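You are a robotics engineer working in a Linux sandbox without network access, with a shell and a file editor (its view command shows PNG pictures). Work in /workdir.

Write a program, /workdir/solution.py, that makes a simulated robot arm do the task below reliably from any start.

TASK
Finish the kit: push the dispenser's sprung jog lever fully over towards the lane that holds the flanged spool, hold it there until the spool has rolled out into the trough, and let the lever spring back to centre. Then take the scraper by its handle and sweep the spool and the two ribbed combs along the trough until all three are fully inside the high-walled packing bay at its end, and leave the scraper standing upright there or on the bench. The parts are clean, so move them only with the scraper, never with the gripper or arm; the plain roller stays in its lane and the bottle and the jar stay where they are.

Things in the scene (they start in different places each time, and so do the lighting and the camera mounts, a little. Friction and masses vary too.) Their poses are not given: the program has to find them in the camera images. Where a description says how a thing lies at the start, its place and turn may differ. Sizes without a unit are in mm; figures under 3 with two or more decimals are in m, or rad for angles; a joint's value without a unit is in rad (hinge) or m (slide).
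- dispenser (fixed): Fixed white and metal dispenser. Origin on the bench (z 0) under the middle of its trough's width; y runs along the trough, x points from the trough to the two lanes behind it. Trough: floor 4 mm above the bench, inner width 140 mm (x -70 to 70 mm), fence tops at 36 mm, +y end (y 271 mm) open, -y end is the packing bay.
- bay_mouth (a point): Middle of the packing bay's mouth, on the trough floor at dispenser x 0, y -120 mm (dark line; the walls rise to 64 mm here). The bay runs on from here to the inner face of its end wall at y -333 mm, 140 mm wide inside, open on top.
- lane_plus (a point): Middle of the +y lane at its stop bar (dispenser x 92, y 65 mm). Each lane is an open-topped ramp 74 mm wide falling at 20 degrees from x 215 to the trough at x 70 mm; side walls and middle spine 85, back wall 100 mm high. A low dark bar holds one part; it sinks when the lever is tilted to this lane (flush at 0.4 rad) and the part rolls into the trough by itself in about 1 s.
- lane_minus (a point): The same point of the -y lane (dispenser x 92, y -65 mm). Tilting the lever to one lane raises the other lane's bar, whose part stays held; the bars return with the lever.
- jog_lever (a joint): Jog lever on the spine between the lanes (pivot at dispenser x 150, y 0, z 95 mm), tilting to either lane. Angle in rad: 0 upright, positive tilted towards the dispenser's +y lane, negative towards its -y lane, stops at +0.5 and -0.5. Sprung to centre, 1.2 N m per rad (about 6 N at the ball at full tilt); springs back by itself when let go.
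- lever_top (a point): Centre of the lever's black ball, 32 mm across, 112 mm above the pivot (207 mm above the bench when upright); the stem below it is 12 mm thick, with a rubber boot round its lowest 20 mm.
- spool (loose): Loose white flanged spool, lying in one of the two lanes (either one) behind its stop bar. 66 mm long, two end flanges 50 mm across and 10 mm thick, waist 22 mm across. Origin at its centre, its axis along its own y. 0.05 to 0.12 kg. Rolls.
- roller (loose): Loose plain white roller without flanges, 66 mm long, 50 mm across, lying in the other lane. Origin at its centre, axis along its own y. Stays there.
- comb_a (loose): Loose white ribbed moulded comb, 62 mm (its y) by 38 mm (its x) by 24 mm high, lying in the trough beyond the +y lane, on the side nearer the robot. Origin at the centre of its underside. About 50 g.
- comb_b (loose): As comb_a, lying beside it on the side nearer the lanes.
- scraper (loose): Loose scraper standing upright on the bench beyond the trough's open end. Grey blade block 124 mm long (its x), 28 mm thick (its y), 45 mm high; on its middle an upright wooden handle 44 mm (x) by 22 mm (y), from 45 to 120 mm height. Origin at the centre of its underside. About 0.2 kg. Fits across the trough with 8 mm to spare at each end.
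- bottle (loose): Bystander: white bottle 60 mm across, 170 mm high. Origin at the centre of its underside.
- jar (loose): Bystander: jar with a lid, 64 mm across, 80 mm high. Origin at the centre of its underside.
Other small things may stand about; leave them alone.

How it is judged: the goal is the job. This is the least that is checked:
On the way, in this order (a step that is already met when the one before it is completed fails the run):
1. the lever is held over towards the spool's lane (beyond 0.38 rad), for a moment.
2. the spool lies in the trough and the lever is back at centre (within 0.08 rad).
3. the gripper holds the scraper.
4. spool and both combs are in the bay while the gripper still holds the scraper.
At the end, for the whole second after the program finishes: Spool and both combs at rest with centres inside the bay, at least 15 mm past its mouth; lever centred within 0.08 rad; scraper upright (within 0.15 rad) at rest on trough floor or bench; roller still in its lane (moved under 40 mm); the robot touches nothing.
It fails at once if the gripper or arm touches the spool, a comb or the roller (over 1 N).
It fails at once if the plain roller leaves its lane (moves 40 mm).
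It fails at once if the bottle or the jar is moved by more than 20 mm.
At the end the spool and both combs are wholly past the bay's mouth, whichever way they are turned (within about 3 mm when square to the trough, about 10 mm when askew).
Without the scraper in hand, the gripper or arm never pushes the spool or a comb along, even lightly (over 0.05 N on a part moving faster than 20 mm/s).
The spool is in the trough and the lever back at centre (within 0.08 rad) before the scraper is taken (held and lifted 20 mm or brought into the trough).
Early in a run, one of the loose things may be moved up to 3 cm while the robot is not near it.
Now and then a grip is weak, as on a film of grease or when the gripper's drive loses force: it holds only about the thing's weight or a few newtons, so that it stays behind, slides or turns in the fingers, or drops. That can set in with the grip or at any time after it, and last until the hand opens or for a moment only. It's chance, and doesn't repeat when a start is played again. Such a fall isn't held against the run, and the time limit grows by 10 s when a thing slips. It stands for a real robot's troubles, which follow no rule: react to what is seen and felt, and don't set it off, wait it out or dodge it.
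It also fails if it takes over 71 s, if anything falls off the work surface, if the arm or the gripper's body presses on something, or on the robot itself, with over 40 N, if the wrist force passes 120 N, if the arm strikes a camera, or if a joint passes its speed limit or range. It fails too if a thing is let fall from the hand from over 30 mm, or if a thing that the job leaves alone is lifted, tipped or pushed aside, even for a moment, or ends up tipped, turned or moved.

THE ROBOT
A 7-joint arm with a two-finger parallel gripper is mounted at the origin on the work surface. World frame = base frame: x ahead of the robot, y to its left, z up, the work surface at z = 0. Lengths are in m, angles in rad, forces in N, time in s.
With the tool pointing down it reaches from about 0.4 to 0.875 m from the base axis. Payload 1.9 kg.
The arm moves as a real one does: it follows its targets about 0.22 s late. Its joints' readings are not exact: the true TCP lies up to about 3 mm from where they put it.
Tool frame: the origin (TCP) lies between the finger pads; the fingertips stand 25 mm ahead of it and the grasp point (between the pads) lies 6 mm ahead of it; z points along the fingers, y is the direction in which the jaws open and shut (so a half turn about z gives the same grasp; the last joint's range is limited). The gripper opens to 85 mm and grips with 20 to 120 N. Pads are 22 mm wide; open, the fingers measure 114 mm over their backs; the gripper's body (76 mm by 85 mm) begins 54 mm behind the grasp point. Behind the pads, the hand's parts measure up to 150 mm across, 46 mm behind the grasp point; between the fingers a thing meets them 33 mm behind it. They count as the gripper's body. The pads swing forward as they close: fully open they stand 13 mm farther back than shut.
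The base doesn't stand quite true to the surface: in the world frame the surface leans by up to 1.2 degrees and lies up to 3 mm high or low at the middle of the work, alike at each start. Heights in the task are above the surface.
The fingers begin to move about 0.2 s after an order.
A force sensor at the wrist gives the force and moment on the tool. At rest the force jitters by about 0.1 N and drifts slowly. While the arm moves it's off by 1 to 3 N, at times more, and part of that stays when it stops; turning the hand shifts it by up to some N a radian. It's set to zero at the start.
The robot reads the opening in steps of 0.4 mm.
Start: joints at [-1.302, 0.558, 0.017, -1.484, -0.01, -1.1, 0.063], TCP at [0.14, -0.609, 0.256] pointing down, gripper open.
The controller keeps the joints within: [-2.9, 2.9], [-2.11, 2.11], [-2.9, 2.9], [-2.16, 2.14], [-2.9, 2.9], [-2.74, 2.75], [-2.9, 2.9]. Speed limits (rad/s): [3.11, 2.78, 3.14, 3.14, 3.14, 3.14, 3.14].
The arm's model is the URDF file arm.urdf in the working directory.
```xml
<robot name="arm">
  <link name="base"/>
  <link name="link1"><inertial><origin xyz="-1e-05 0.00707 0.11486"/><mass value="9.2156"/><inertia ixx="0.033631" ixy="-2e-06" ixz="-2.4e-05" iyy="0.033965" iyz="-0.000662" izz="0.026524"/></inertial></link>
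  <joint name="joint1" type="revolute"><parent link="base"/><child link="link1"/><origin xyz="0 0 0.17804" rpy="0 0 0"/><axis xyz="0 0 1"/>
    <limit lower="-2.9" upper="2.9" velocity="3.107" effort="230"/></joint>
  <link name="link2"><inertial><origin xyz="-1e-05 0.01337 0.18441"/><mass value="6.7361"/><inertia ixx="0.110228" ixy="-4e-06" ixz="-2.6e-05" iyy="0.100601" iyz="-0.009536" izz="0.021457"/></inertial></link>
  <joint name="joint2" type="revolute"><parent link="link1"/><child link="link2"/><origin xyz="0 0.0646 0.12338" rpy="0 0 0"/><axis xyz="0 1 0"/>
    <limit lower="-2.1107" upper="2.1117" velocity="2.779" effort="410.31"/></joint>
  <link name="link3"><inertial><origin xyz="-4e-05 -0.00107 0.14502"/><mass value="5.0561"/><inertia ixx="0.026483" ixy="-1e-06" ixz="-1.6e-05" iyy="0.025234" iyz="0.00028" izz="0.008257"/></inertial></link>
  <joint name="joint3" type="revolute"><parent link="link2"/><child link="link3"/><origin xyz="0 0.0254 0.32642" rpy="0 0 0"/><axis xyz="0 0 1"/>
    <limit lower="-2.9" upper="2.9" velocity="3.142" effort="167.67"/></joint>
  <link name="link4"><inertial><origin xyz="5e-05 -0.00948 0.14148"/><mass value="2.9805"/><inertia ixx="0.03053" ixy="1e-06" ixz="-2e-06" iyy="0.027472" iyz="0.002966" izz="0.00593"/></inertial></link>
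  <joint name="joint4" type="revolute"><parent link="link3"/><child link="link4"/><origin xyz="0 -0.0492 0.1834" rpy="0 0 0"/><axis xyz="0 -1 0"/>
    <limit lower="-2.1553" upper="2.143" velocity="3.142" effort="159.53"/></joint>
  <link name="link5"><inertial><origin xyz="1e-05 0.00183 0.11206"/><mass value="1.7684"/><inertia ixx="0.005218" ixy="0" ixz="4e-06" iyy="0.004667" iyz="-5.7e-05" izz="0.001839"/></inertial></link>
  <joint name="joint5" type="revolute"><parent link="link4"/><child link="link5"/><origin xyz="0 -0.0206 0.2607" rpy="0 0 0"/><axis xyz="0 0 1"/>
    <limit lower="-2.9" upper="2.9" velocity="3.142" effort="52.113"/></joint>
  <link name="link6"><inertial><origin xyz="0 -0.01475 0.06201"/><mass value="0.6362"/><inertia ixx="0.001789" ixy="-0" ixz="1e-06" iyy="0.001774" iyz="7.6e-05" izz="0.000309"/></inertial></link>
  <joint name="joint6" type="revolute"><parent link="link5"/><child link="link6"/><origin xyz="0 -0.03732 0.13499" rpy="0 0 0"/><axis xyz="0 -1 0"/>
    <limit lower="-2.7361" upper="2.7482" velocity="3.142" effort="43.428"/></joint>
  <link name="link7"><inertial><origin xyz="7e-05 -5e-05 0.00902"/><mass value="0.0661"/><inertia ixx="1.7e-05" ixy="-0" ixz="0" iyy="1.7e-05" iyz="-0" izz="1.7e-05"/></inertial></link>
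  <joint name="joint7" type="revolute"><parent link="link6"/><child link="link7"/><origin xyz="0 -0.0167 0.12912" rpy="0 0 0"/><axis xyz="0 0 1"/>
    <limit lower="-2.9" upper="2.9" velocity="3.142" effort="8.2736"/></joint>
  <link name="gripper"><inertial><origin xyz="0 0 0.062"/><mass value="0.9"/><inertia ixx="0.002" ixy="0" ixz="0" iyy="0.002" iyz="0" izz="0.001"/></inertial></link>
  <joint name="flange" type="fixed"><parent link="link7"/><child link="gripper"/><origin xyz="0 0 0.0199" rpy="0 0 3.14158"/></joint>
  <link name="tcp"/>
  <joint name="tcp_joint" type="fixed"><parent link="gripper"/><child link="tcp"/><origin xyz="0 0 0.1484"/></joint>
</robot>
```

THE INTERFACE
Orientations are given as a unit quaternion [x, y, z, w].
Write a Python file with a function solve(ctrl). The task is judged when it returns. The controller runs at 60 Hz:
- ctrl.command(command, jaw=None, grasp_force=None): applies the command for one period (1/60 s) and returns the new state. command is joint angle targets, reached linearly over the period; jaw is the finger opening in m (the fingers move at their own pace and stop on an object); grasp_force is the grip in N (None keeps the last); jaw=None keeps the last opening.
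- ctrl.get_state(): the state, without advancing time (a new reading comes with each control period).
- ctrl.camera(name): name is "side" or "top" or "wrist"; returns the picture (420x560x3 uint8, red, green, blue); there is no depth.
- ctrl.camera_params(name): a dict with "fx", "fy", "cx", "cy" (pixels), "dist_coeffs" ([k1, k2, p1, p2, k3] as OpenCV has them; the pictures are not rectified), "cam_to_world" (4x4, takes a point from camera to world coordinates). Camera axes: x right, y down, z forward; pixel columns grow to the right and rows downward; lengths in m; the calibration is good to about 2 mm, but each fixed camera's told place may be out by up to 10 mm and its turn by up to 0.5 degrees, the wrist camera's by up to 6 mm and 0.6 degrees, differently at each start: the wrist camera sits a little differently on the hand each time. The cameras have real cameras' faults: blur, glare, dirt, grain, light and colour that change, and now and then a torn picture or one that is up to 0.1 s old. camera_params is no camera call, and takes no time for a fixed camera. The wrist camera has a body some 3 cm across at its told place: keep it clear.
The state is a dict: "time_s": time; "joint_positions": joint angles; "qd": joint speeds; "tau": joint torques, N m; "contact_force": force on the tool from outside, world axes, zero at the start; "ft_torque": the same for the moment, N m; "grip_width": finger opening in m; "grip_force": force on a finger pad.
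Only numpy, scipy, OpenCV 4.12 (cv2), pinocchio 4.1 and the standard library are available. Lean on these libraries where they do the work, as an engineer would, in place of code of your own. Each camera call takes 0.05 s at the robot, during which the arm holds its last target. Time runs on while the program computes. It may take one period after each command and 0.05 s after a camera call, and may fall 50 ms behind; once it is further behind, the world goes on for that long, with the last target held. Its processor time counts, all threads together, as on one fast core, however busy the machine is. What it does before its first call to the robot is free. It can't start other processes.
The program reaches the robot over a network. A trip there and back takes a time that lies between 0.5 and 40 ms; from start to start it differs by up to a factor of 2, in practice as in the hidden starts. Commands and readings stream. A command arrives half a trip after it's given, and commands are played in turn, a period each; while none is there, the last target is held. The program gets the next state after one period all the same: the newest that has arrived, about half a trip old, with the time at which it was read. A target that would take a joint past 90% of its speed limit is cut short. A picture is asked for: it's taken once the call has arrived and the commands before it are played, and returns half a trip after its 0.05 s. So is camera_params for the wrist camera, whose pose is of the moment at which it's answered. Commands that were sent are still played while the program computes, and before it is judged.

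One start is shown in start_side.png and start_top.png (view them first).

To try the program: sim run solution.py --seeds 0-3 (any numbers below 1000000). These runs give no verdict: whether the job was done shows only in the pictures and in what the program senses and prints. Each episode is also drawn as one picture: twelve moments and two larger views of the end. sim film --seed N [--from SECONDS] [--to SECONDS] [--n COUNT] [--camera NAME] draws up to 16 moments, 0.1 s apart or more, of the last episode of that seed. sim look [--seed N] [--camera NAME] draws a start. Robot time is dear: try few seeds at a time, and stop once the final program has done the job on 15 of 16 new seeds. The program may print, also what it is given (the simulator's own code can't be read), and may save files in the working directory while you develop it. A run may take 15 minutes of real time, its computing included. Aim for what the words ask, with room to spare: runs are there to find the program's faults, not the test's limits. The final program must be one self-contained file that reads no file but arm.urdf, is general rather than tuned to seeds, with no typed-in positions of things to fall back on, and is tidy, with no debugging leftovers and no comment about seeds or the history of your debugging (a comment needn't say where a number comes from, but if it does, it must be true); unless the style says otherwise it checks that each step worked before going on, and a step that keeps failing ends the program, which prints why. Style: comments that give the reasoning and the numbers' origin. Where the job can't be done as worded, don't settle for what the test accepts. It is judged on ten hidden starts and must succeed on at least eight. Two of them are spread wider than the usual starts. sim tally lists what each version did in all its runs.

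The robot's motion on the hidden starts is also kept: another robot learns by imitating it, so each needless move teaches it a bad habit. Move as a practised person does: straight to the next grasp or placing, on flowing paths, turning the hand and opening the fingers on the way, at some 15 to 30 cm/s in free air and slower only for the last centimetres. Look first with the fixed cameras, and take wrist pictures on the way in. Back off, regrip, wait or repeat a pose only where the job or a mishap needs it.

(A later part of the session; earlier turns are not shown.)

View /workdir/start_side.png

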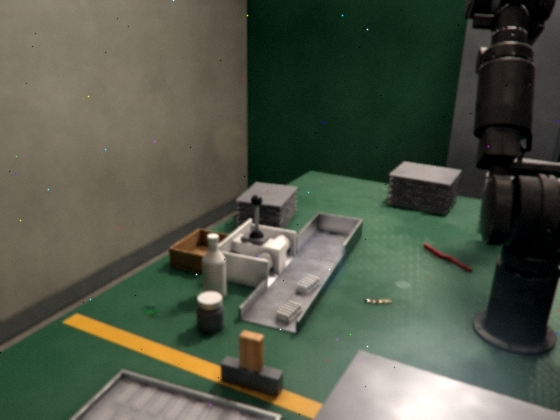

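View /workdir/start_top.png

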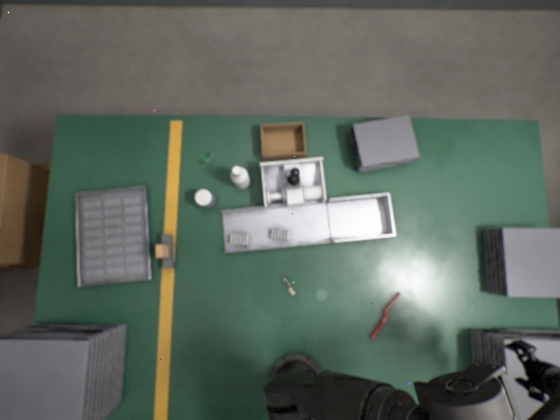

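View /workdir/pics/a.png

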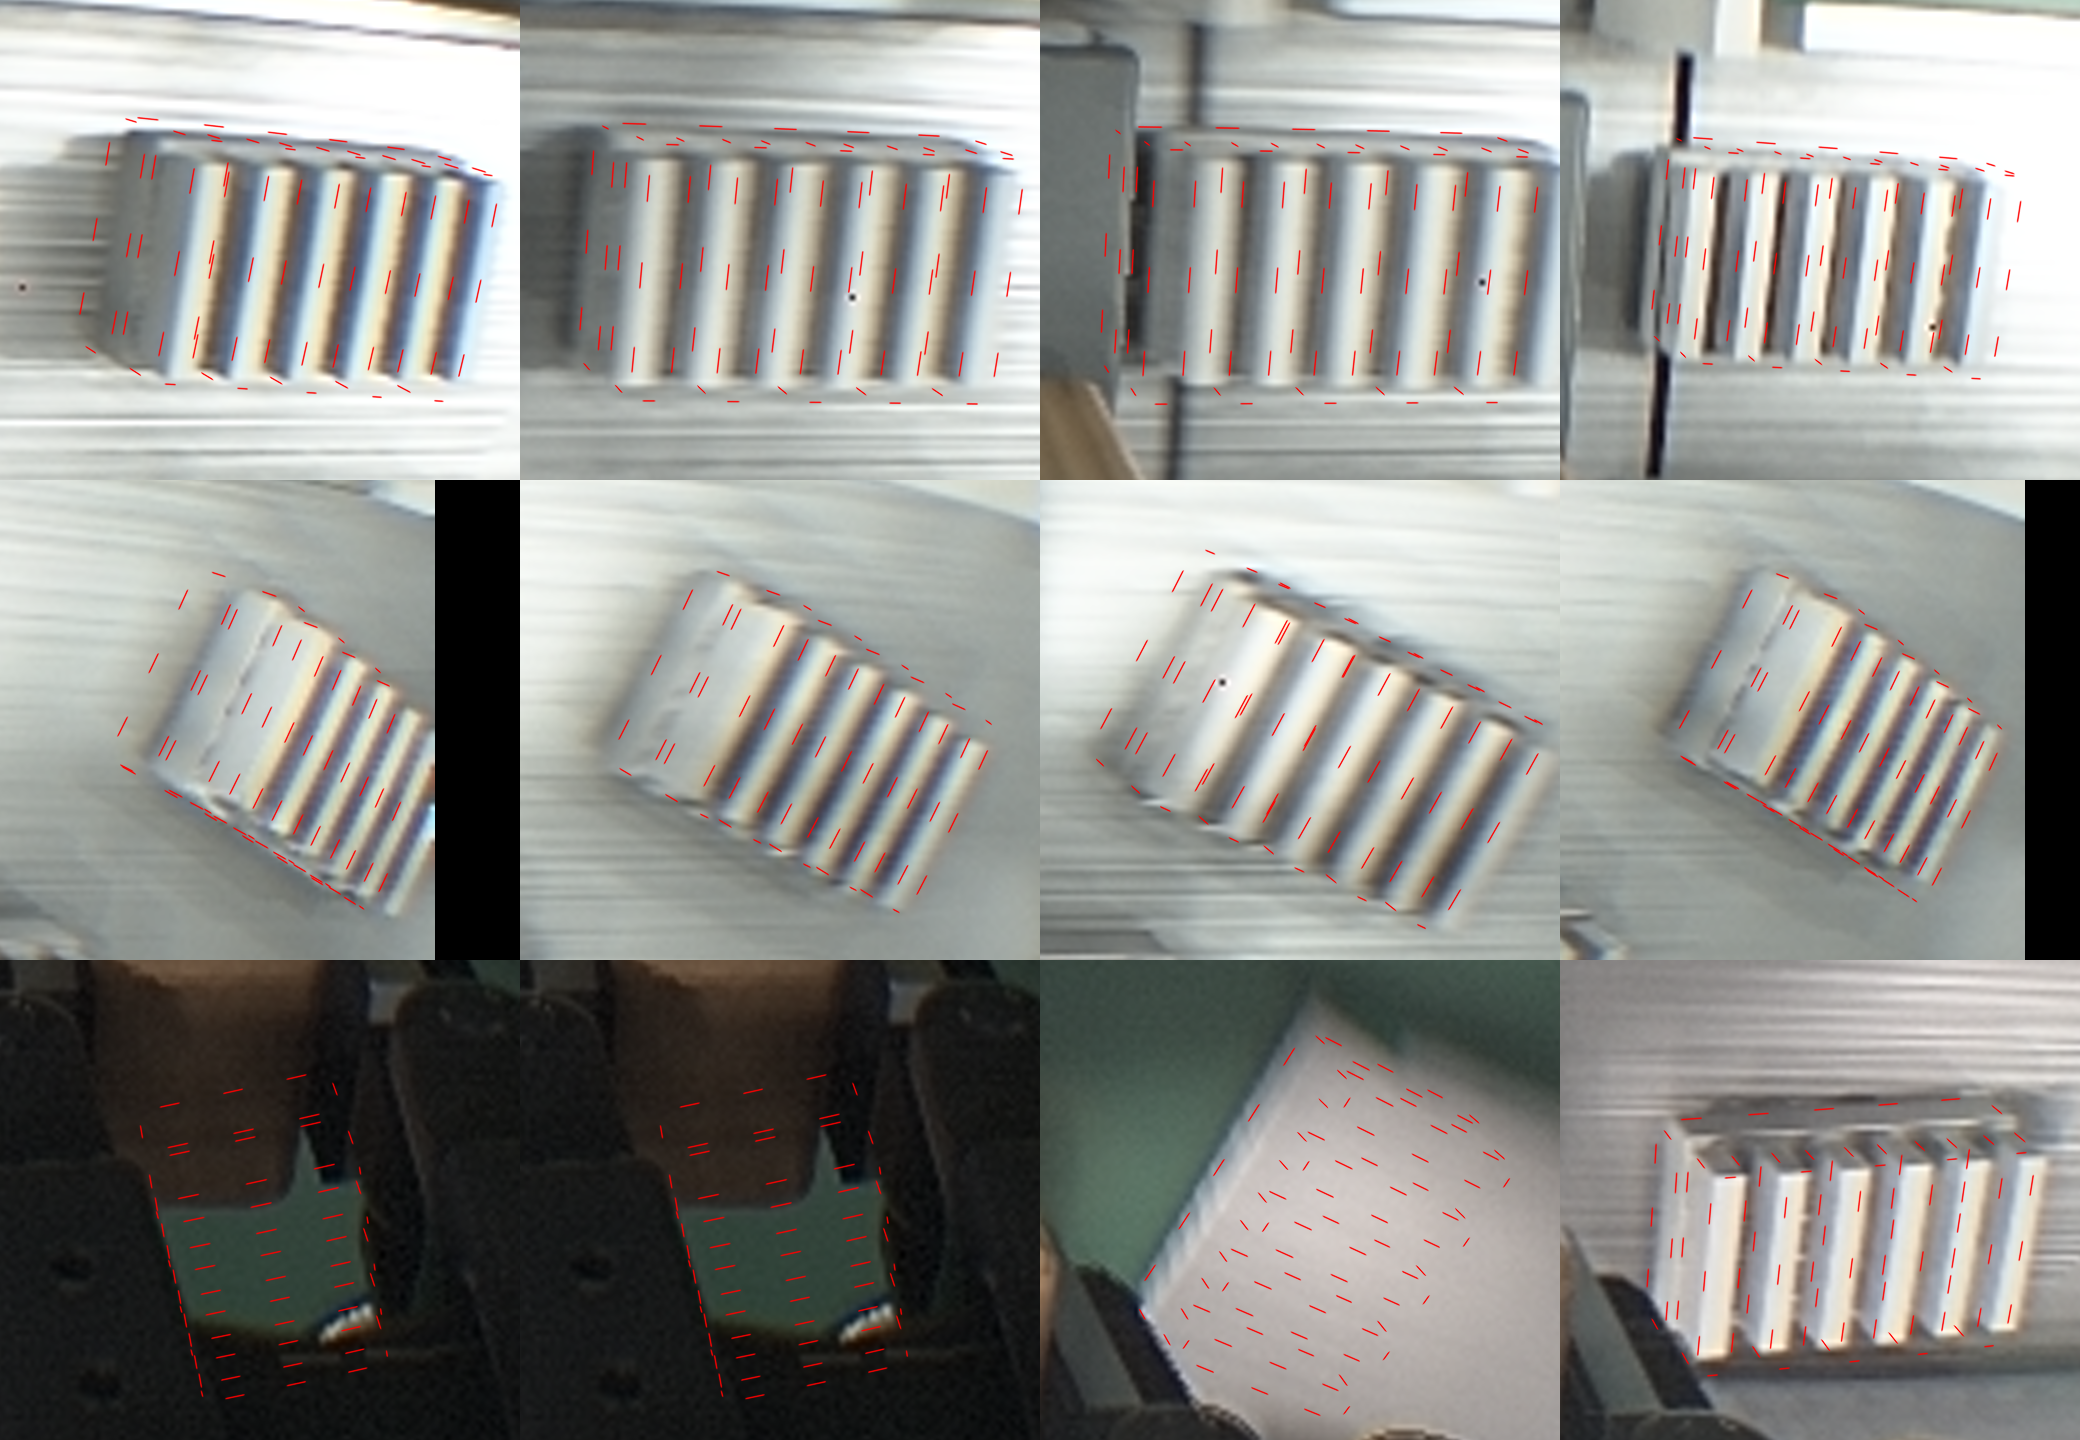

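```bash
cd /workdir; export OMP_NUM_THREADS=1; timeout 200 python - <<'E'
exec(open('solution.py').read()); exec(open('dev/common.py').read())
for sd in (12,13,7):
    V,S,tr=load(sd); print(sd, S.mean*1e3)
    for v in V:
        if v.name=='wrist' and v.pose is not None and v.t>9:
            A=inv(v.pose)@S.tool_in(v); B=inv(S.bench)@v.tool; r=tr[abs(tr[:,0]-v.t).argmin()]
            print('%.1f'%v.t,'seen',A[:3,3]*1e3,'final-bench',B[:3,3]*1e3,'meas',r[5:8]*1e3)
V,S,tr=load(12);trace(tr,20.1,20.8,2);trace(tr,29.5,31.6,5)
mont([zoom(v.raw[110:350,260:500],3) for v in V if v.name=='wrist' and 18.5<v.t<30],3)
E
```

View /workdir/pics/a.png

```text
12 [  2.3 -12.2   0.6  12.4  15.6   7.2   1.8  -1.7   2.1   0.6   0.9  -2.3   2.9  -2.3   2.5   1.1   2.8   0.4  -0.8   1.6   4.3  -3.7   5.6  -3.4]
9.3 seen [  9.4 332.1 211.5] final-bench [  8.7 335.1 211. ] meas [  2.4 344.6 204. ]
9.7 seen [  4.4 358.9 182.6] final-bench [  4.  360.1 181.8] meas [  2.2 360.  173.1]
11.3 seen [ -7.8 358.  120.3] final-bench [ -7.9 359.6 118.9] meas [ -8.3 358.7 125.4]
11.4 seen [ -6.  357.9 130.2] final-bench [ -7.1 359.3 127.9] meas [ -5.7 357.3 132.4]
13.6 seen [ -6.1 357.8 108.9] final-bench [ -6.3 359.1 108.3] meas [ -6.2 358.1 108.9]
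15.1 seen [ -4.9 357.2 120.6] final-bench [ -4.8 358.8 120.2] meas [ -3.4 356.3 127.4]
15.7 seen [  1.4 320.  135.1] final-bench [  0.6 317.4 135. ] meas [  1.3 310.8 134.7]
16.4 seen [ -2.2 284.6 120.6] final-bench [ -2.9 286.6 119.8] meas [ -2.5 279.6 119.7]
17.0 seen [ -2.3 222.4 120.4] final-bench [ -2.9 226.2 121.4] meas [ -2.2 215.9 121.3]
17.6 seen [ -2.1 158.7 121. ] final-bench [ -2.7 157.6 122.3] meas [ -1.9 147.2 121.4]
18.3 seen [ -2.3  87.1 121.5] final-bench [ -2.9  89.2 123. ] meas [ -1.9  79.1 121.5]
18.9 seen [ -2.3  19.6 121.9] final-bench [ -3.   21.3 123.1] meas [ -2.   11.3 121.5]
19.5 seen [ -3.  -46.2 123.2] final-bench [ -4.  -46.3 123.7] meas [ -3.4 -56.3 122.3]
20.5 seen [ -0.6 -83.3 122.3] final-bench [ -1.3 -83.4 122.5] meas [ -0.4 -76.9 121. ]
28.3 seen [ -0.5 -66.  168.9] final-bench [  0.9 -66.3 165. ] meas [  1.7 -66.8 158.1]
28.9 seen [ -1.9 -73.3 122.7] final-bench [ -2.3 -73.4 122.6] meas [ -2.7 -77.7 121.8]
29.5 seen [  -3.2 -101.2  119.4] final-bench [  -3.4 -101.5  119.1] meas [  -2.9 -104.3  119. ]
32.3 seen [  -2.8 -124.9  179.5] final-bench [  -2.9 -125.1  179.5] meas [  -2.7 -125.   179.5]
32.7 seen [  -2.4 -125.4  181. ] final-bench [  -2.5 -125.4  181.1] meas [  -2.4 -125.2  181.2]
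13 [-4.7 -6.6  1.5  9.7 10.1 10.7  2.1  2.4  4.  -1.   0.7 -1.4 -2.  -1.4  3.2  1.4 -2.  -1.  -3.1 -0.4  3.  -6.1 -2.7 -5.6]
9.1 seen [-80.5 358.9 211.8] final-bench [-87.2 368.1 208.8] meas [-94.1 378.5 205.7]
9.4 seen [-98.  389.4 179. ] final-bench [-100.2  391.6  179.5] meas [-101.  393.  172.]
11.1 seen [-105.7  394.4  120.3] final-bench [-107.7  396.4  120.5] meas [-102.3  393.   126.2]
11.7 seen [-26.9 325.7 136. ] final-bench [-28.3 329.7 139.3] meas [-16.6 317.8 137.4]
12.4 seen [  6.2 290.4 124.7] final-bench [  5.3 293.1 126.6] meas [  5.9 286.2 123.2]
13.3 seen [  4.1 308.2 123.3] final-bench [  3.1 310.9 125. ] meas [  3.6 308.5 122.6]
14.6 seen [  3.6 302.2 204.7] final-bench [  2.5 304.7 205.5] meas [  3.6 302.1 203.5]
17.8 seen [ -4.1 299.  115.6] final-bench [ -4.9 301.3 116.1] meas [ -3.3 298.  118.5]
18.4 seen [  1.4 252.8 122.6] final-bench [  0.6 256.2 124. ] meas [  1.6 245.  123. ]
19.1 seen [  1.9 186.1 122.8] final-bench [  1.1 189.4 124.3] meas [  1.9 178.4 123. ]
19.7 seen [  1.5 120.1 123. ] final-bench [  0.8 122.8 124.3] meas [  1.5 113.7 122.9]
20.3 seen [  1.3  81.8 123.3] final-bench [  0.6  83.3 124. ] meas [  1.4  76.6 122.7]
20.9 seen [  1.4  44.  123.4] final-bench [  0.6  45.6 123.7] meas [  1.4  38.8 122.9]
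21.6 seen [  1.4   7.  124.1] final-bench [  0.7   8.2 123.8] meas [  1.4   1.6 123.5]
22.2 seen [ -0.6 -25.8 123.4] final-bench [ -1.8 -30.  122.3] meas [ -1.7 -36.5 121.9]
22.8 seen [  1.  -67.8 122.7] final-bench [  0.4 -67.7 122.4] meas [  1.2 -72.9 122.8]
23.4 seen [   1.4 -103.2  121.9] final-bench [   0.7 -102.9  121.8] meas [   1.3 -106.3  121.8]
26.2 seen [  -0.1 -126.6  180.7] final-bench [  -0.1 -126.8  180.6] meas [   0.6 -127.   180.8]
26.6 seen [   0.5 -126.6  182.3] final-bench [   0.5 -126.9  182.4] meas [   1.1 -127.1  182.6]
26.9 seen [   0.8 -127.2  182.7] final-bench [   0.8 -127.4  182.7] meas [   1.  -127.4  182.8]
7 [-1.3  1.1  1.3 10.7 17.3  3.1 -1.5 -1.5  1.3  0.7 -1.9  1.1  2.6 -0.9  2.7  1.   1.8 -2.4  1.5  0.4  1.3 -2.6 -2.1 -0.7]
9.9 seen [-144.5  376.4  211.3] final-bench [-146.1  379.5  210.6] meas [-153.3  389.   206.9]
10.2 seen [-160.6  397.3  182.5] final-bench [-161.9  399.5  179.6] meas [-161.6  398.8  172.1]
11.9 seen [-169.7  399.7  117.7] final-bench [-170.5  401.1  117.3] meas [-166.7  398.2  124.6]
12.5 seen [-81.5 342.5 138.3] final-bench [-82.4 345.9 138.4] meas [-69.1 335.5 137.8]
13.2 seen [ -3.7 299.4 125. ] final-bench [ -3.4 302.  126.5] meas [ -2.1 299.  122.4]
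13.8 seen [  0.6 262.4 119.5] final-bench [  0.9 265.4 120.5] meas [  0.8 254.2 119.7]
14.4 seen [  0.5 188.7 119.3] final-bench [  0.8 192.2 120.8] meas [  0.6 180.5 119.7]
15.1 seen [  0.7 115.1 119.9] final-bench [  0.8 118.3 120.8] meas [  0.6 106.6 119.7]
15.9 seen [ -1.9  97.1 121.2] final-bench [ -1.9  99.  121.3] meas [ -0.8  98.8 120.9]
16.0 seen [ -0.7  99.2 121.6] final-bench [ -0.5 101.3 121.7] meas [ -0.8  98.8 120.7]
16.6 seen [  3.   75.1 120.9] final-bench [  3.   76.8 121.8] meas [  2.3  69.3 121.1]
17.2 seen [  0.   40.7 118. ] final-bench [  0.3  42.2 119.1] meas [  0.1  36.  118.5]
17.9 seen [  0.7   9.4 120.1] final-bench [  0.7  11.4 120.6] meas [  0.7   5.1 119.9]
18.0 seen [  0.7   3.5 120.6] final-bench [  0.8   5.6 120.7] meas [  0.6  -0.1 120. ]
18.6 seen [ -1.2 -24.3 121.1] final-bench [ -1.  -23.1 121. ] meas [ -1.7 -28.9 120.6]
19.2 seen [  0.5 -54.5 119.8] final-bench [  0.5 -53.4 119.8] meas [  0.4 -59.1 119.7]
19.9 seen [  0.8 -81.7 119.7] final-bench [  0.7 -84.4 119.7] meas [  0.6 -89.5 119.7]
20.5 seen [   0.7 -110.4  118.9] final-bench [   0.6 -109.6  118.7] meas [   0.6 -112.7  118.6]
23.1 seen [  -0.  -125.3  180.9] final-bench [  -0.1 -125.5  180.8] meas [  -0.  -126.   180.8]
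23.4 seen [   0.4 -125.3  182.3] final-bench [   0.3 -125.5  182.3] meas [   0.3 -125.9  182.3]
23.8 seen [   0.5 -125.5  182.6] final-bench [   0.5 -125.6  182.6] meas [   0.5 -125.7  182.7]
24.1 seen [   0.6 -125.5  182.6] final-bench [   0.6 -125.6  182.7] meas [   0.6 -125.6  182.8]
24.4 seen [   0.4 -126.2  182.9] final-bench [   0.4 -126.3  182.9] meas [   0.4 -126.3  182.9]
20.11 [ -2.5 -85.3 121.8  -1.2] [  -2.  -100.8  121.9   -3.8] [-0.5  3.8 15.9] 21.4 48.7 [86. 35. -9.]
20.14 [ -2.4 -82.  121.7  -1. ] [  -2.  -100.7  121.9   -4.5] [-0.5  3.3 15.7] 21.4 48.5 [46. 36. -4.]
20.18 [ -2.3 -78.7 121.7  -0.8] [  -2.  -100.3  121.9   -6. ] [-0.4  0.9 14.2] 21.4 48.0 [-75.  31.   0.]
20.21 [ -2.3 -75.4 121.6  -0.6] [ -1.9 -99.4 121.9  -7.2] [-0.5 -2.2 11.6] 21.4 47.7 [-87.  39.   2.]
20.24 [ -2.2 -72.1 121.5  -0.3] [ -1.7 -97.8 121.7  -8.1] [-0.  -2.4  4.7] 21.4 46.2 [-1.  4.  1.]
20.27 [ -2.2 -69.3 121.5  -0.2] [ -1.4 -95.8 121.8  -8.9] [ 0.6 -1.2 -0.7] 21.4 46.3 [-9. -7.  0.]
20.31 [ -2.1 -67.5 121.4  -0.1] [ -1.1 -93.2 121.7  -9. ] [ 0.1 -0.8 -0.9] 21.4 46.3 [-2.  0. -0.]
20.34 [ -2.1 -66.7 121.4  -0. ] [ -0.7 -90.2 121.7  -8.5] [-0.5 -0.4 -1. ] 21.4 46.3 [-3. -2.  1.]
20.38 [ -2.1 -66.6 121.4   0. ] [ -0.3 -86.8 121.6  -7.5] [-0.7 -0.2 -1.3] 21.4 46.3 [-2.  0.  1.]
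20.49 [ -2.1 -66.6 121.5   0. ] [ -0.7 -75.6 120.8  -2.4] [-0.1  0.3 -1.8] 20.7 112.4 [-9. -9. -1.]
20.52 [ -2.1 -66.6 122.1   0. ] [ -1.4 -73.2 120.5  -1.4] [ 0.6  1.  -1.6] 20.7 107.3 [ 6. -1.  1.]
20.56 [ -2.1 -66.6 123.7   0. ] [ -1.9 -71.4 120.3  -0.7] [ 0.1  1.  -1.3] 20.7 107.3 [ 5.  1. -0.]
20.59 [ -2.1 -66.6 126.3   0. ] [ -2.1 -70.1 120.3  -0.2] [-0.3  0.6 -1.6] 20.7 107.3 [ 4. -3.  2.]
20.62 [ -2.1 -66.6 130.    0. ] [ -2.1 -69.2 120.5   0.1] [-0.3  0.3 -1.9] 20.7 107.3 [ 3. -4.  1.]
20.66 [ -2.1 -66.6 134.6   0. ] [ -2.1 -68.5 120.9   0.3] [-0.1  0.1 -1.9] 20.7 107.3 [-2.  1.  2.]
20.69 [ -2.1 -66.6 139.5   0. ] [ -1.8 -67.8 121.5   0.7] [-0.2  0.1 -1.9] 20.7 107.3 [ 2. -0.  2.]
20.73 [ -2.1 -66.6 144.5   0. ] [ -1.5 -67.3 122.5   1. ] [-0.3 -0.1 -2. ] 20.7 107.3 [ 2.  2. -1.]
20.76 [ -2.1 -66.6 149.5   0. ] [ -1.3 -67.  123.8   1.2] [ 0.4 -0.4 -2. ] 20.7 107.3 [  1. -14.   1.]
20.79 [ -2.1 -66.6 154.5   0. ] [ -2.2 -66.8 125.7   1.2] [ 0.6 -0.4 -2. ] 20.7 107.3 [ 2. -7.  1.]
29.56 [  -2.1 -111.8  118.4    0. ] [  -2.9 -104.3  119.     0.9] [-0.7  0.6 -1.5] 20.7 107.4 [12. -0. -0.]
29.64 [  -2.1 -115.3  117.8    0. ] [  -2.6 -107.1  118.7    0.3] [-0.2  0.4 -1.6] 20.7 107.4 [11. -1. -0.]
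29.73 [  -2.1 -118.2  117.4    0. ] [  -2.4 -109.6  118.4    0.4] [-0.6  0.5 -1.8] 20.7 107.3 [14. -2.  1.]
29.81 [  -2.1 -121.1  117.     0. ] [  -2.3 -112.3  118.1    0.5] [-0.2  0.4 -1.5] 20.7 107.3 [11. -1.  1.]
29.89 [  -2.1 -123.8  116.6    0. ] [  -2.2 -115.2  117.7    0.4] [-0.4  0.6 -1.1] 20.7 107.3 [14. -3.  1.]
29.98 [  -2.1 -125.   116.4    0. ] [  -2.2 -118.1  117.3    0.3] [ 0.1 -0.  -1.5] 20.7 107.3 [13. -1. -0.]
30.06 [  -2.1 -125.   116.4    0. ] [  -2.2 -120.8  116.8    0.1] [ 0.   0.7 -1.8] 20.7 107.3 [11. -2. -0.]
30.14 [  -2.1 -125.   116.     0. ] [  -2.2 -122.8  116.5   -0.3] [-0.6  0.5 -1.6] 20.7 107.4 [12.  1.  1.]
30.23 [  -2.1 -125.   115.4    0. ] [  -2.  -123.8  116.3   -0.2] [-0.6  0.9 -1.7] 20.7 107.4 [11. -2. -0.]
30.31 [  -2.1 -125.   114.8    0. ] [  -1.9 -124.1  116.1    0. ] [-0.4  0.5 -1.9] 20.7 107.4 [11. -1.  1.]
30.39 [  -2.1 -125.   114.2    0. ] [  -1.8 -124.3  115.8    0.3] [-0.5  0.3 -1.6] 20.7 107.4 [13. -1. -0.]
30.48 [  -2.1 -125.   113.7    0. ] [  -1.7 -124.3  115.3    0.5] [-0.5  0.5 -1.6] 20.7 107.4 [12. -2.  2.]
30.56 [  -2.1 -125.   113.1    0. ] [  -1.5 -124.4  114.8    0.6] [-0.6  0.5 -1.7] 20.7 107.4 [13. -2. -0.]
30.64 [  -2.1 -125.   112.5    0. ] [  -1.4 -124.4  114.3    0.6] [-0.6  0.3 -1.6] 20.7 107.4 [14. -1. -0.]
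30.73 [  -2.1 -125.   111.9    0. ] [  -1.2 -124.5  113.8    0.6] [-0.5  0.7 -1.4] 20.7 107.4 [14. -2. -0.]
30.81 [  -2.1 -125.   111.5    0. ] [  -1.  -124.6  113.3    0.5] [-0.6  0.8 -1.6] 20.7 107.4 [13. -1.  1.]
30.89 [  -2.1 -125.   111.4    0. ] [  -0.8 -124.6  112.8    0.5] [-0.3  0.9 -1.7] 20.7 107.4 [13. -1. -1.]
30.98 [  -2.1 -125.   111.4    0. ] [  -0.7 -124.6  112.4    0.5] [-0.6  0.5 -1.6] 20.7 107.4 [14. -2.  1.]
31.06 [  -2.1 -125.   111.4    0. ] [  -0.6 -124.7  112.2    0.5] [-0.4  0.6 -1.5] 20.7 107.4 [13. -0.  1.]
31.14 [  -2.1 -125.   111.4    0. ] [  -0.5 -124.7  112.1    0.5] [-0.5  0.3 -0.5] 25.6 0.0 [-1. -3.  2.]
31.23 [  -2.1 -125.   111.7    0. ] [  -0.5 -124.7  112.1    0.5] [-0.3  0.2  0.3] 37.9 0.0 [-1. -3.  2.]
31.31 [  -2.1 -125.   115.8    0. ] [  -0.4 -124.8  112.1    0.5] [-0.3  0.2  0.2] 50.2 0.0 [-1. -3.  1.]
31.39 [  -2.1 -125.   126.4    0. ] [  -0.4 -124.8  112.1    0.5] [-0.3  0.1  0.2] 51.9 0.0 [-0. -4.  2.]
31.48 [  -2.1 -125.   141.1    0. ] [  -0.9 -124.7  112.2    0.5] [-0.   0.2  0.2] 51.9 0.0 [-1. -6.  2.]
31.56 [  -2.1 -125.   156.1    0. ] [  -4.7 -124.   115.9    0.6] [-0.8 -0.2 -0.6] 51.9 0.0 [-1. -3.  0.]
```

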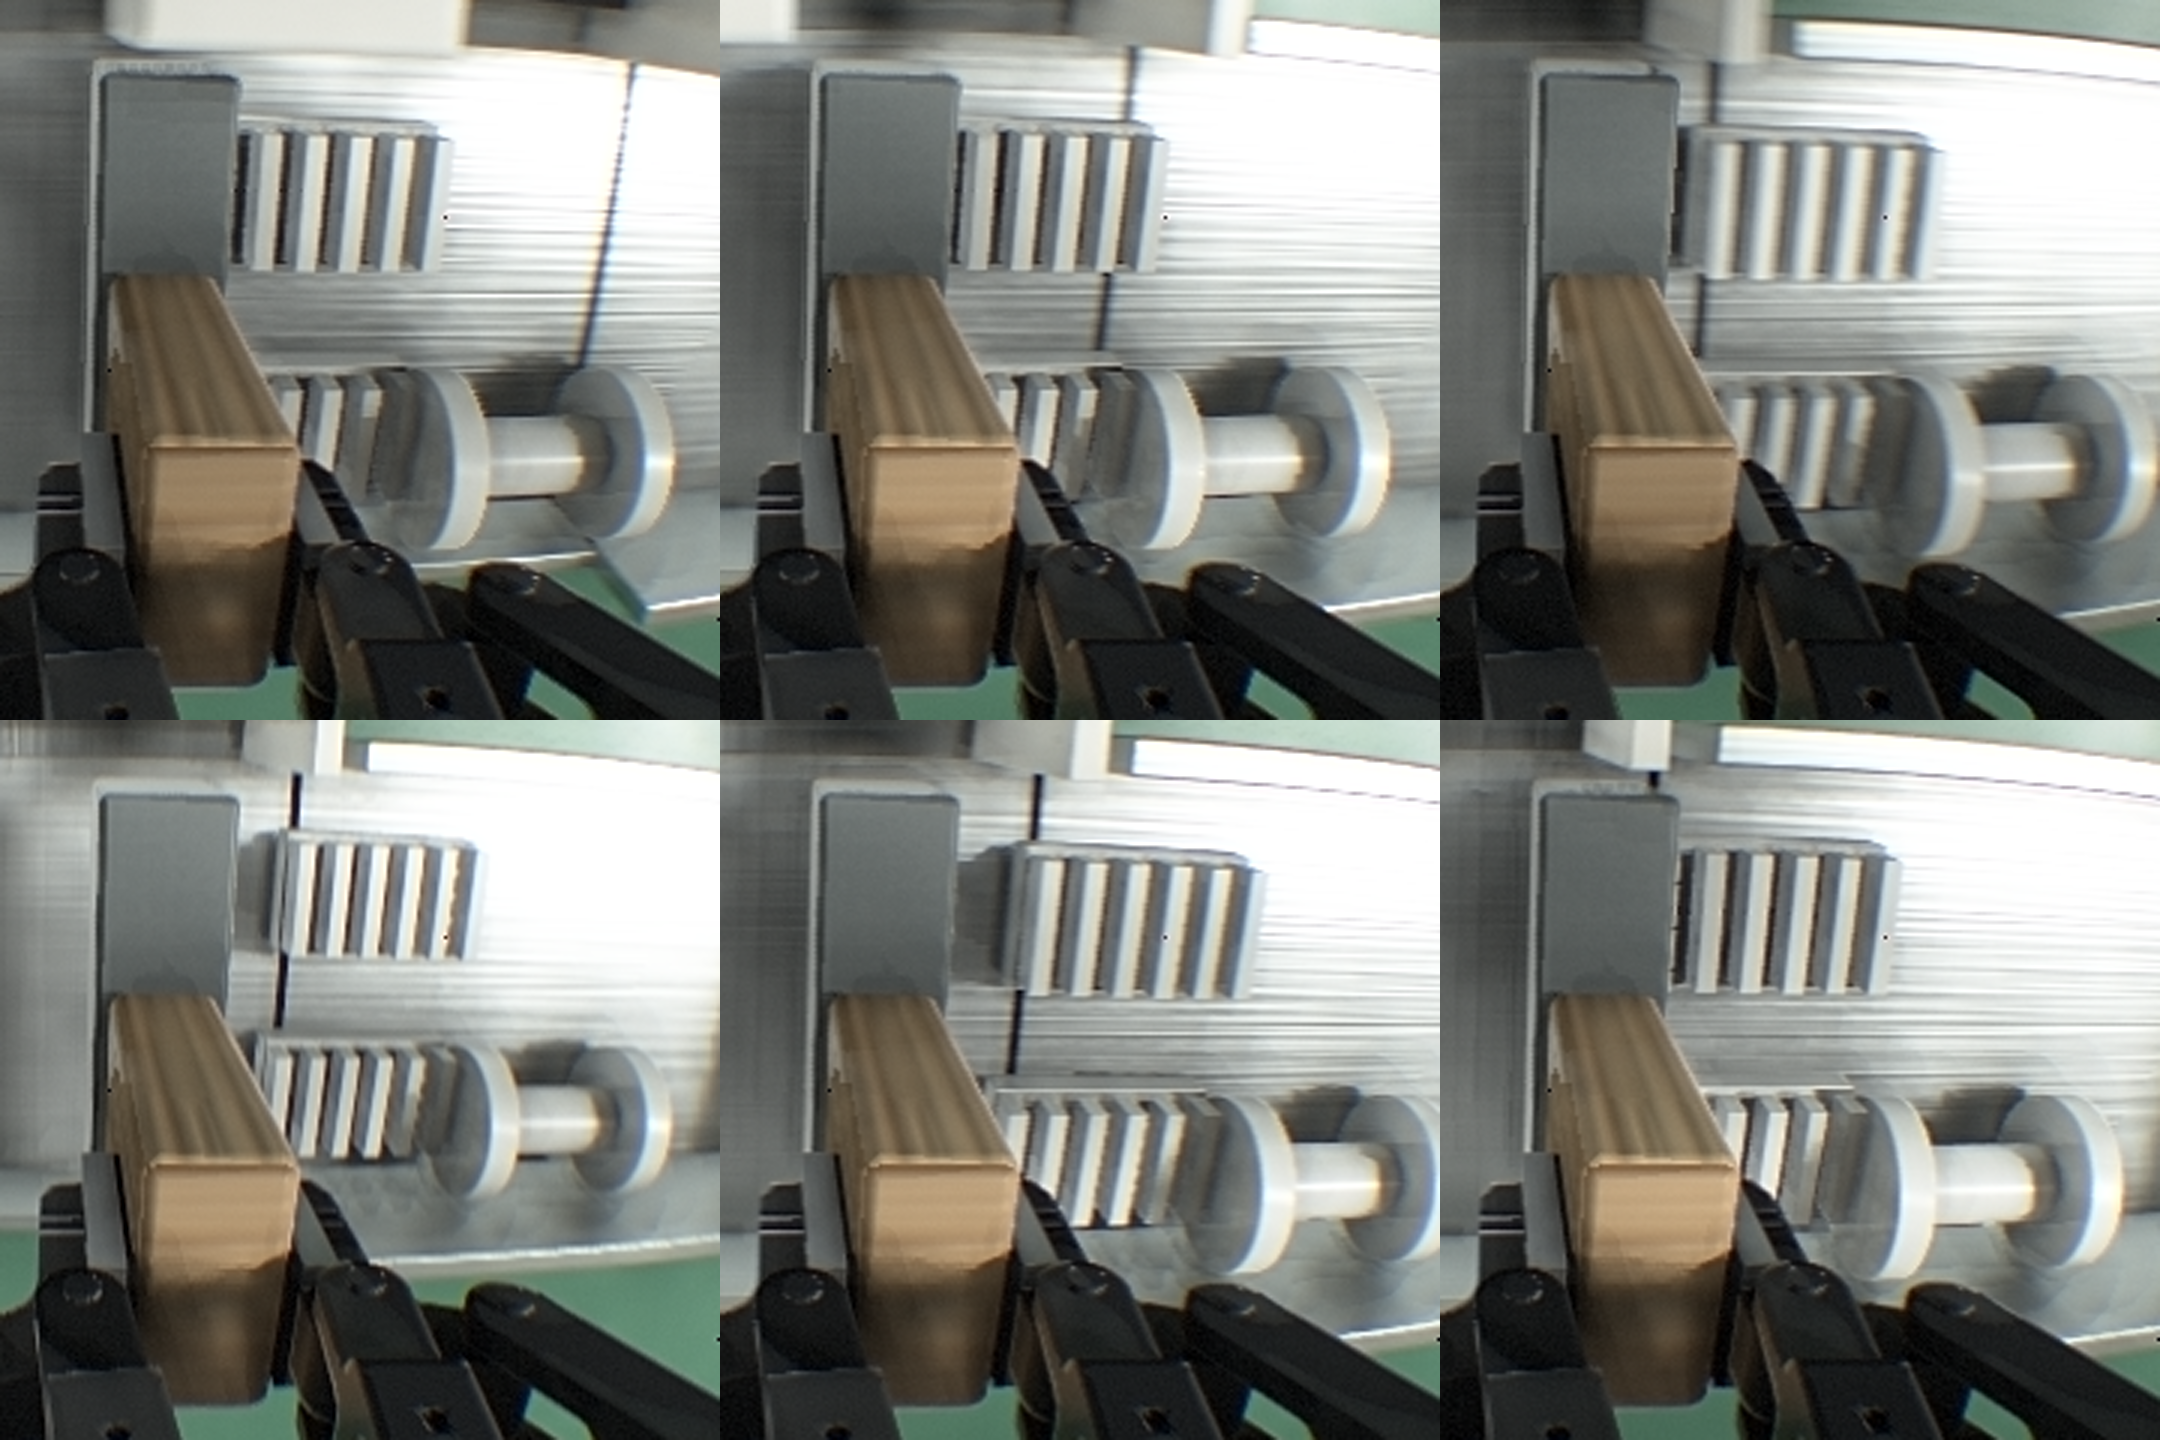

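```bash
cd /workdir; export OMP_NUM_THREADS=1; timeout 600 python - <<'E'
exec(open('solution.py').read()); exec(open('dev/common.py').read())
V,S,tr=load(7); i=np.where((tr[:,0]>13)&(np.linalg.norm(tr[:,9:12],axis=1)>8))[0][0]; trace(tr,tr[i,0]-.1,tr[i,0]+.3,2)
def C(p,w,b,x): return Shape(13, boxes=[(-19, 19, -31, 31, 0, b)]+[(-x, x, y - w, y + w, b, 24) for y in np.linspace(-p,p,6)])
M=[COMB,C(26,2.5,10,17),C(27,2,10,17),C(25,2.5,10,17),C(26,2,10,18),C(27.5,2.5,10,18)]
xs=around(0,.048,.004); ys=np.arange(MOUTH+.03,OPEN_END,.004)
for sd in (4,6,7,8,9,11,12,13):
    V,S,tr=load(sd); W=[v for v in V if v.name=='wrist' and v.pose is not None]; sv=[v for v in V if v.name=='side']
    w=W[-1]; w.screens=[(w.hand,S.tool_in(w))]
    p=min(W,key=lambda v:abs(inv(v.pose)[1,3]-.28)+abs(inv(v.pose)[2,3]-.2))
    print(sd,'neg',[int(100*best_places([w,sv[-1]],m,xs,ys,half_turn(8),FLOOR,1)[0][0]) for m in M],'pos',[int(100*best_places([p,sv[0]],m,xs,ys[ys>.1],half_turn(8),FLOOR,1)[0][0]) for m in M])
E
```

```text
15.18 [  0.5  68.8 119.8   0. ] [  0.6  96.5 119.8  -0.5] [ 0.2  0.7 -1.9] 21.4 46.0 [28.  8.  2.]
15.21 [  0.5  64.8 119.8   0. ] [  0.6  93.2 119.8  -0.3] [ 0.2  1.2 -2.4] 21.4 46.1 [17.  4.  1.]
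15.24 [  0.5  60.8 119.8   0. ] [  0.3  90.2 119.7  -0.5] [-1.   5.4 -1.8] 21.4 50.3 [327.  94.  -5.]
15.28 [  0.5  56.8 119.8   0. ] [ -0.1  87.4 119.6  -1.9] [-3.  10.9 -1.4] 21.4 50.7 [295.  95. -11.]
15.31 [  0.1  77.2 119.7  -1.3] [ -0.1  83.5 119.6  -1.3] [-1.8  6.8 -1.6] 21.4 46.0 [-11.   1.  -1.]
15.34 [ -0.1  87.4 119.6  -1.9] [  0.1  79.6 119.6  -1.5] [ 0.2  0.6 -1.5] 21.4 46.0 [9. 2. 1.]
15.38 [ -0.1  87.8 119.6  -1.9] [  0.3  75.5 119.6  -2.7] [ 0.3  0.1 -1.6] 21.4 46.1 [ 4.  2. -2.]
15.41 [ -0.1  89.  119.6  -1.7] [  0.2  72.3 119.7  -6.3] [ 0.1 -0.7 -1.6] 21.4 46.1 [-20.   4.   0.]
15.44 [ -0.   91.2 119.7  -1.5] [  0.2  71.3 119.8  -7.8] [-0.2 -1.6 -2. ] 21.4 46.1 [-19.  -1.   0.]
15.47 [  0.1  94.1 119.7  -1.2] [  0.2  71.7 119.8  -9.5] [-0.3 -1.  -2.3] 21.4 46.1 [-18.  -0.  -0.]
15.51 [  0.2  97.1 119.7  -0.6] [ -0.   73.3 119.8 -11.3] [-0.3 -0.1 -2.3] 21.4 46.1 [-1. -0.  0.]
15.54 [  0.3  99.6 119.7   1.8] [ -0.3  75.4 119.7 -12.1] [-0.6 -0.4 -2.2] 21.4 46.1 [-9.  0. -1.]
4 neg [16, 16, 16, 17, 18, 17] pos [24, 27, 26, 27, 27, 26]
6 neg [12, 13, 14, 13, 15, 14] pos [31, 27, 29, 26, 29, 28]
7 neg [21, 24, 27, 24, 28, 24] pos [39, 36, 36, 33, 40, 41]
8 neg [24, 25, 24, 25, 25, 25] pos [35, 38, 37, 38, 36, 38]
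9 neg [20, 22, 22, 22, 23, 22] pos [39, 41, 41, 43, 40, 40]
11 neg [16, 15, 16, 15, 17, 17] pos [22, 23, 25, 24, 26, 25]
12 neg [21, 22, 21, 22, 22, 21] pos [46, 49, 50, 48, 50, 49]
13 neg [23, 23, 23, 23, 25, 25] pos [38, 42, 42, 41, 40, 42]
```

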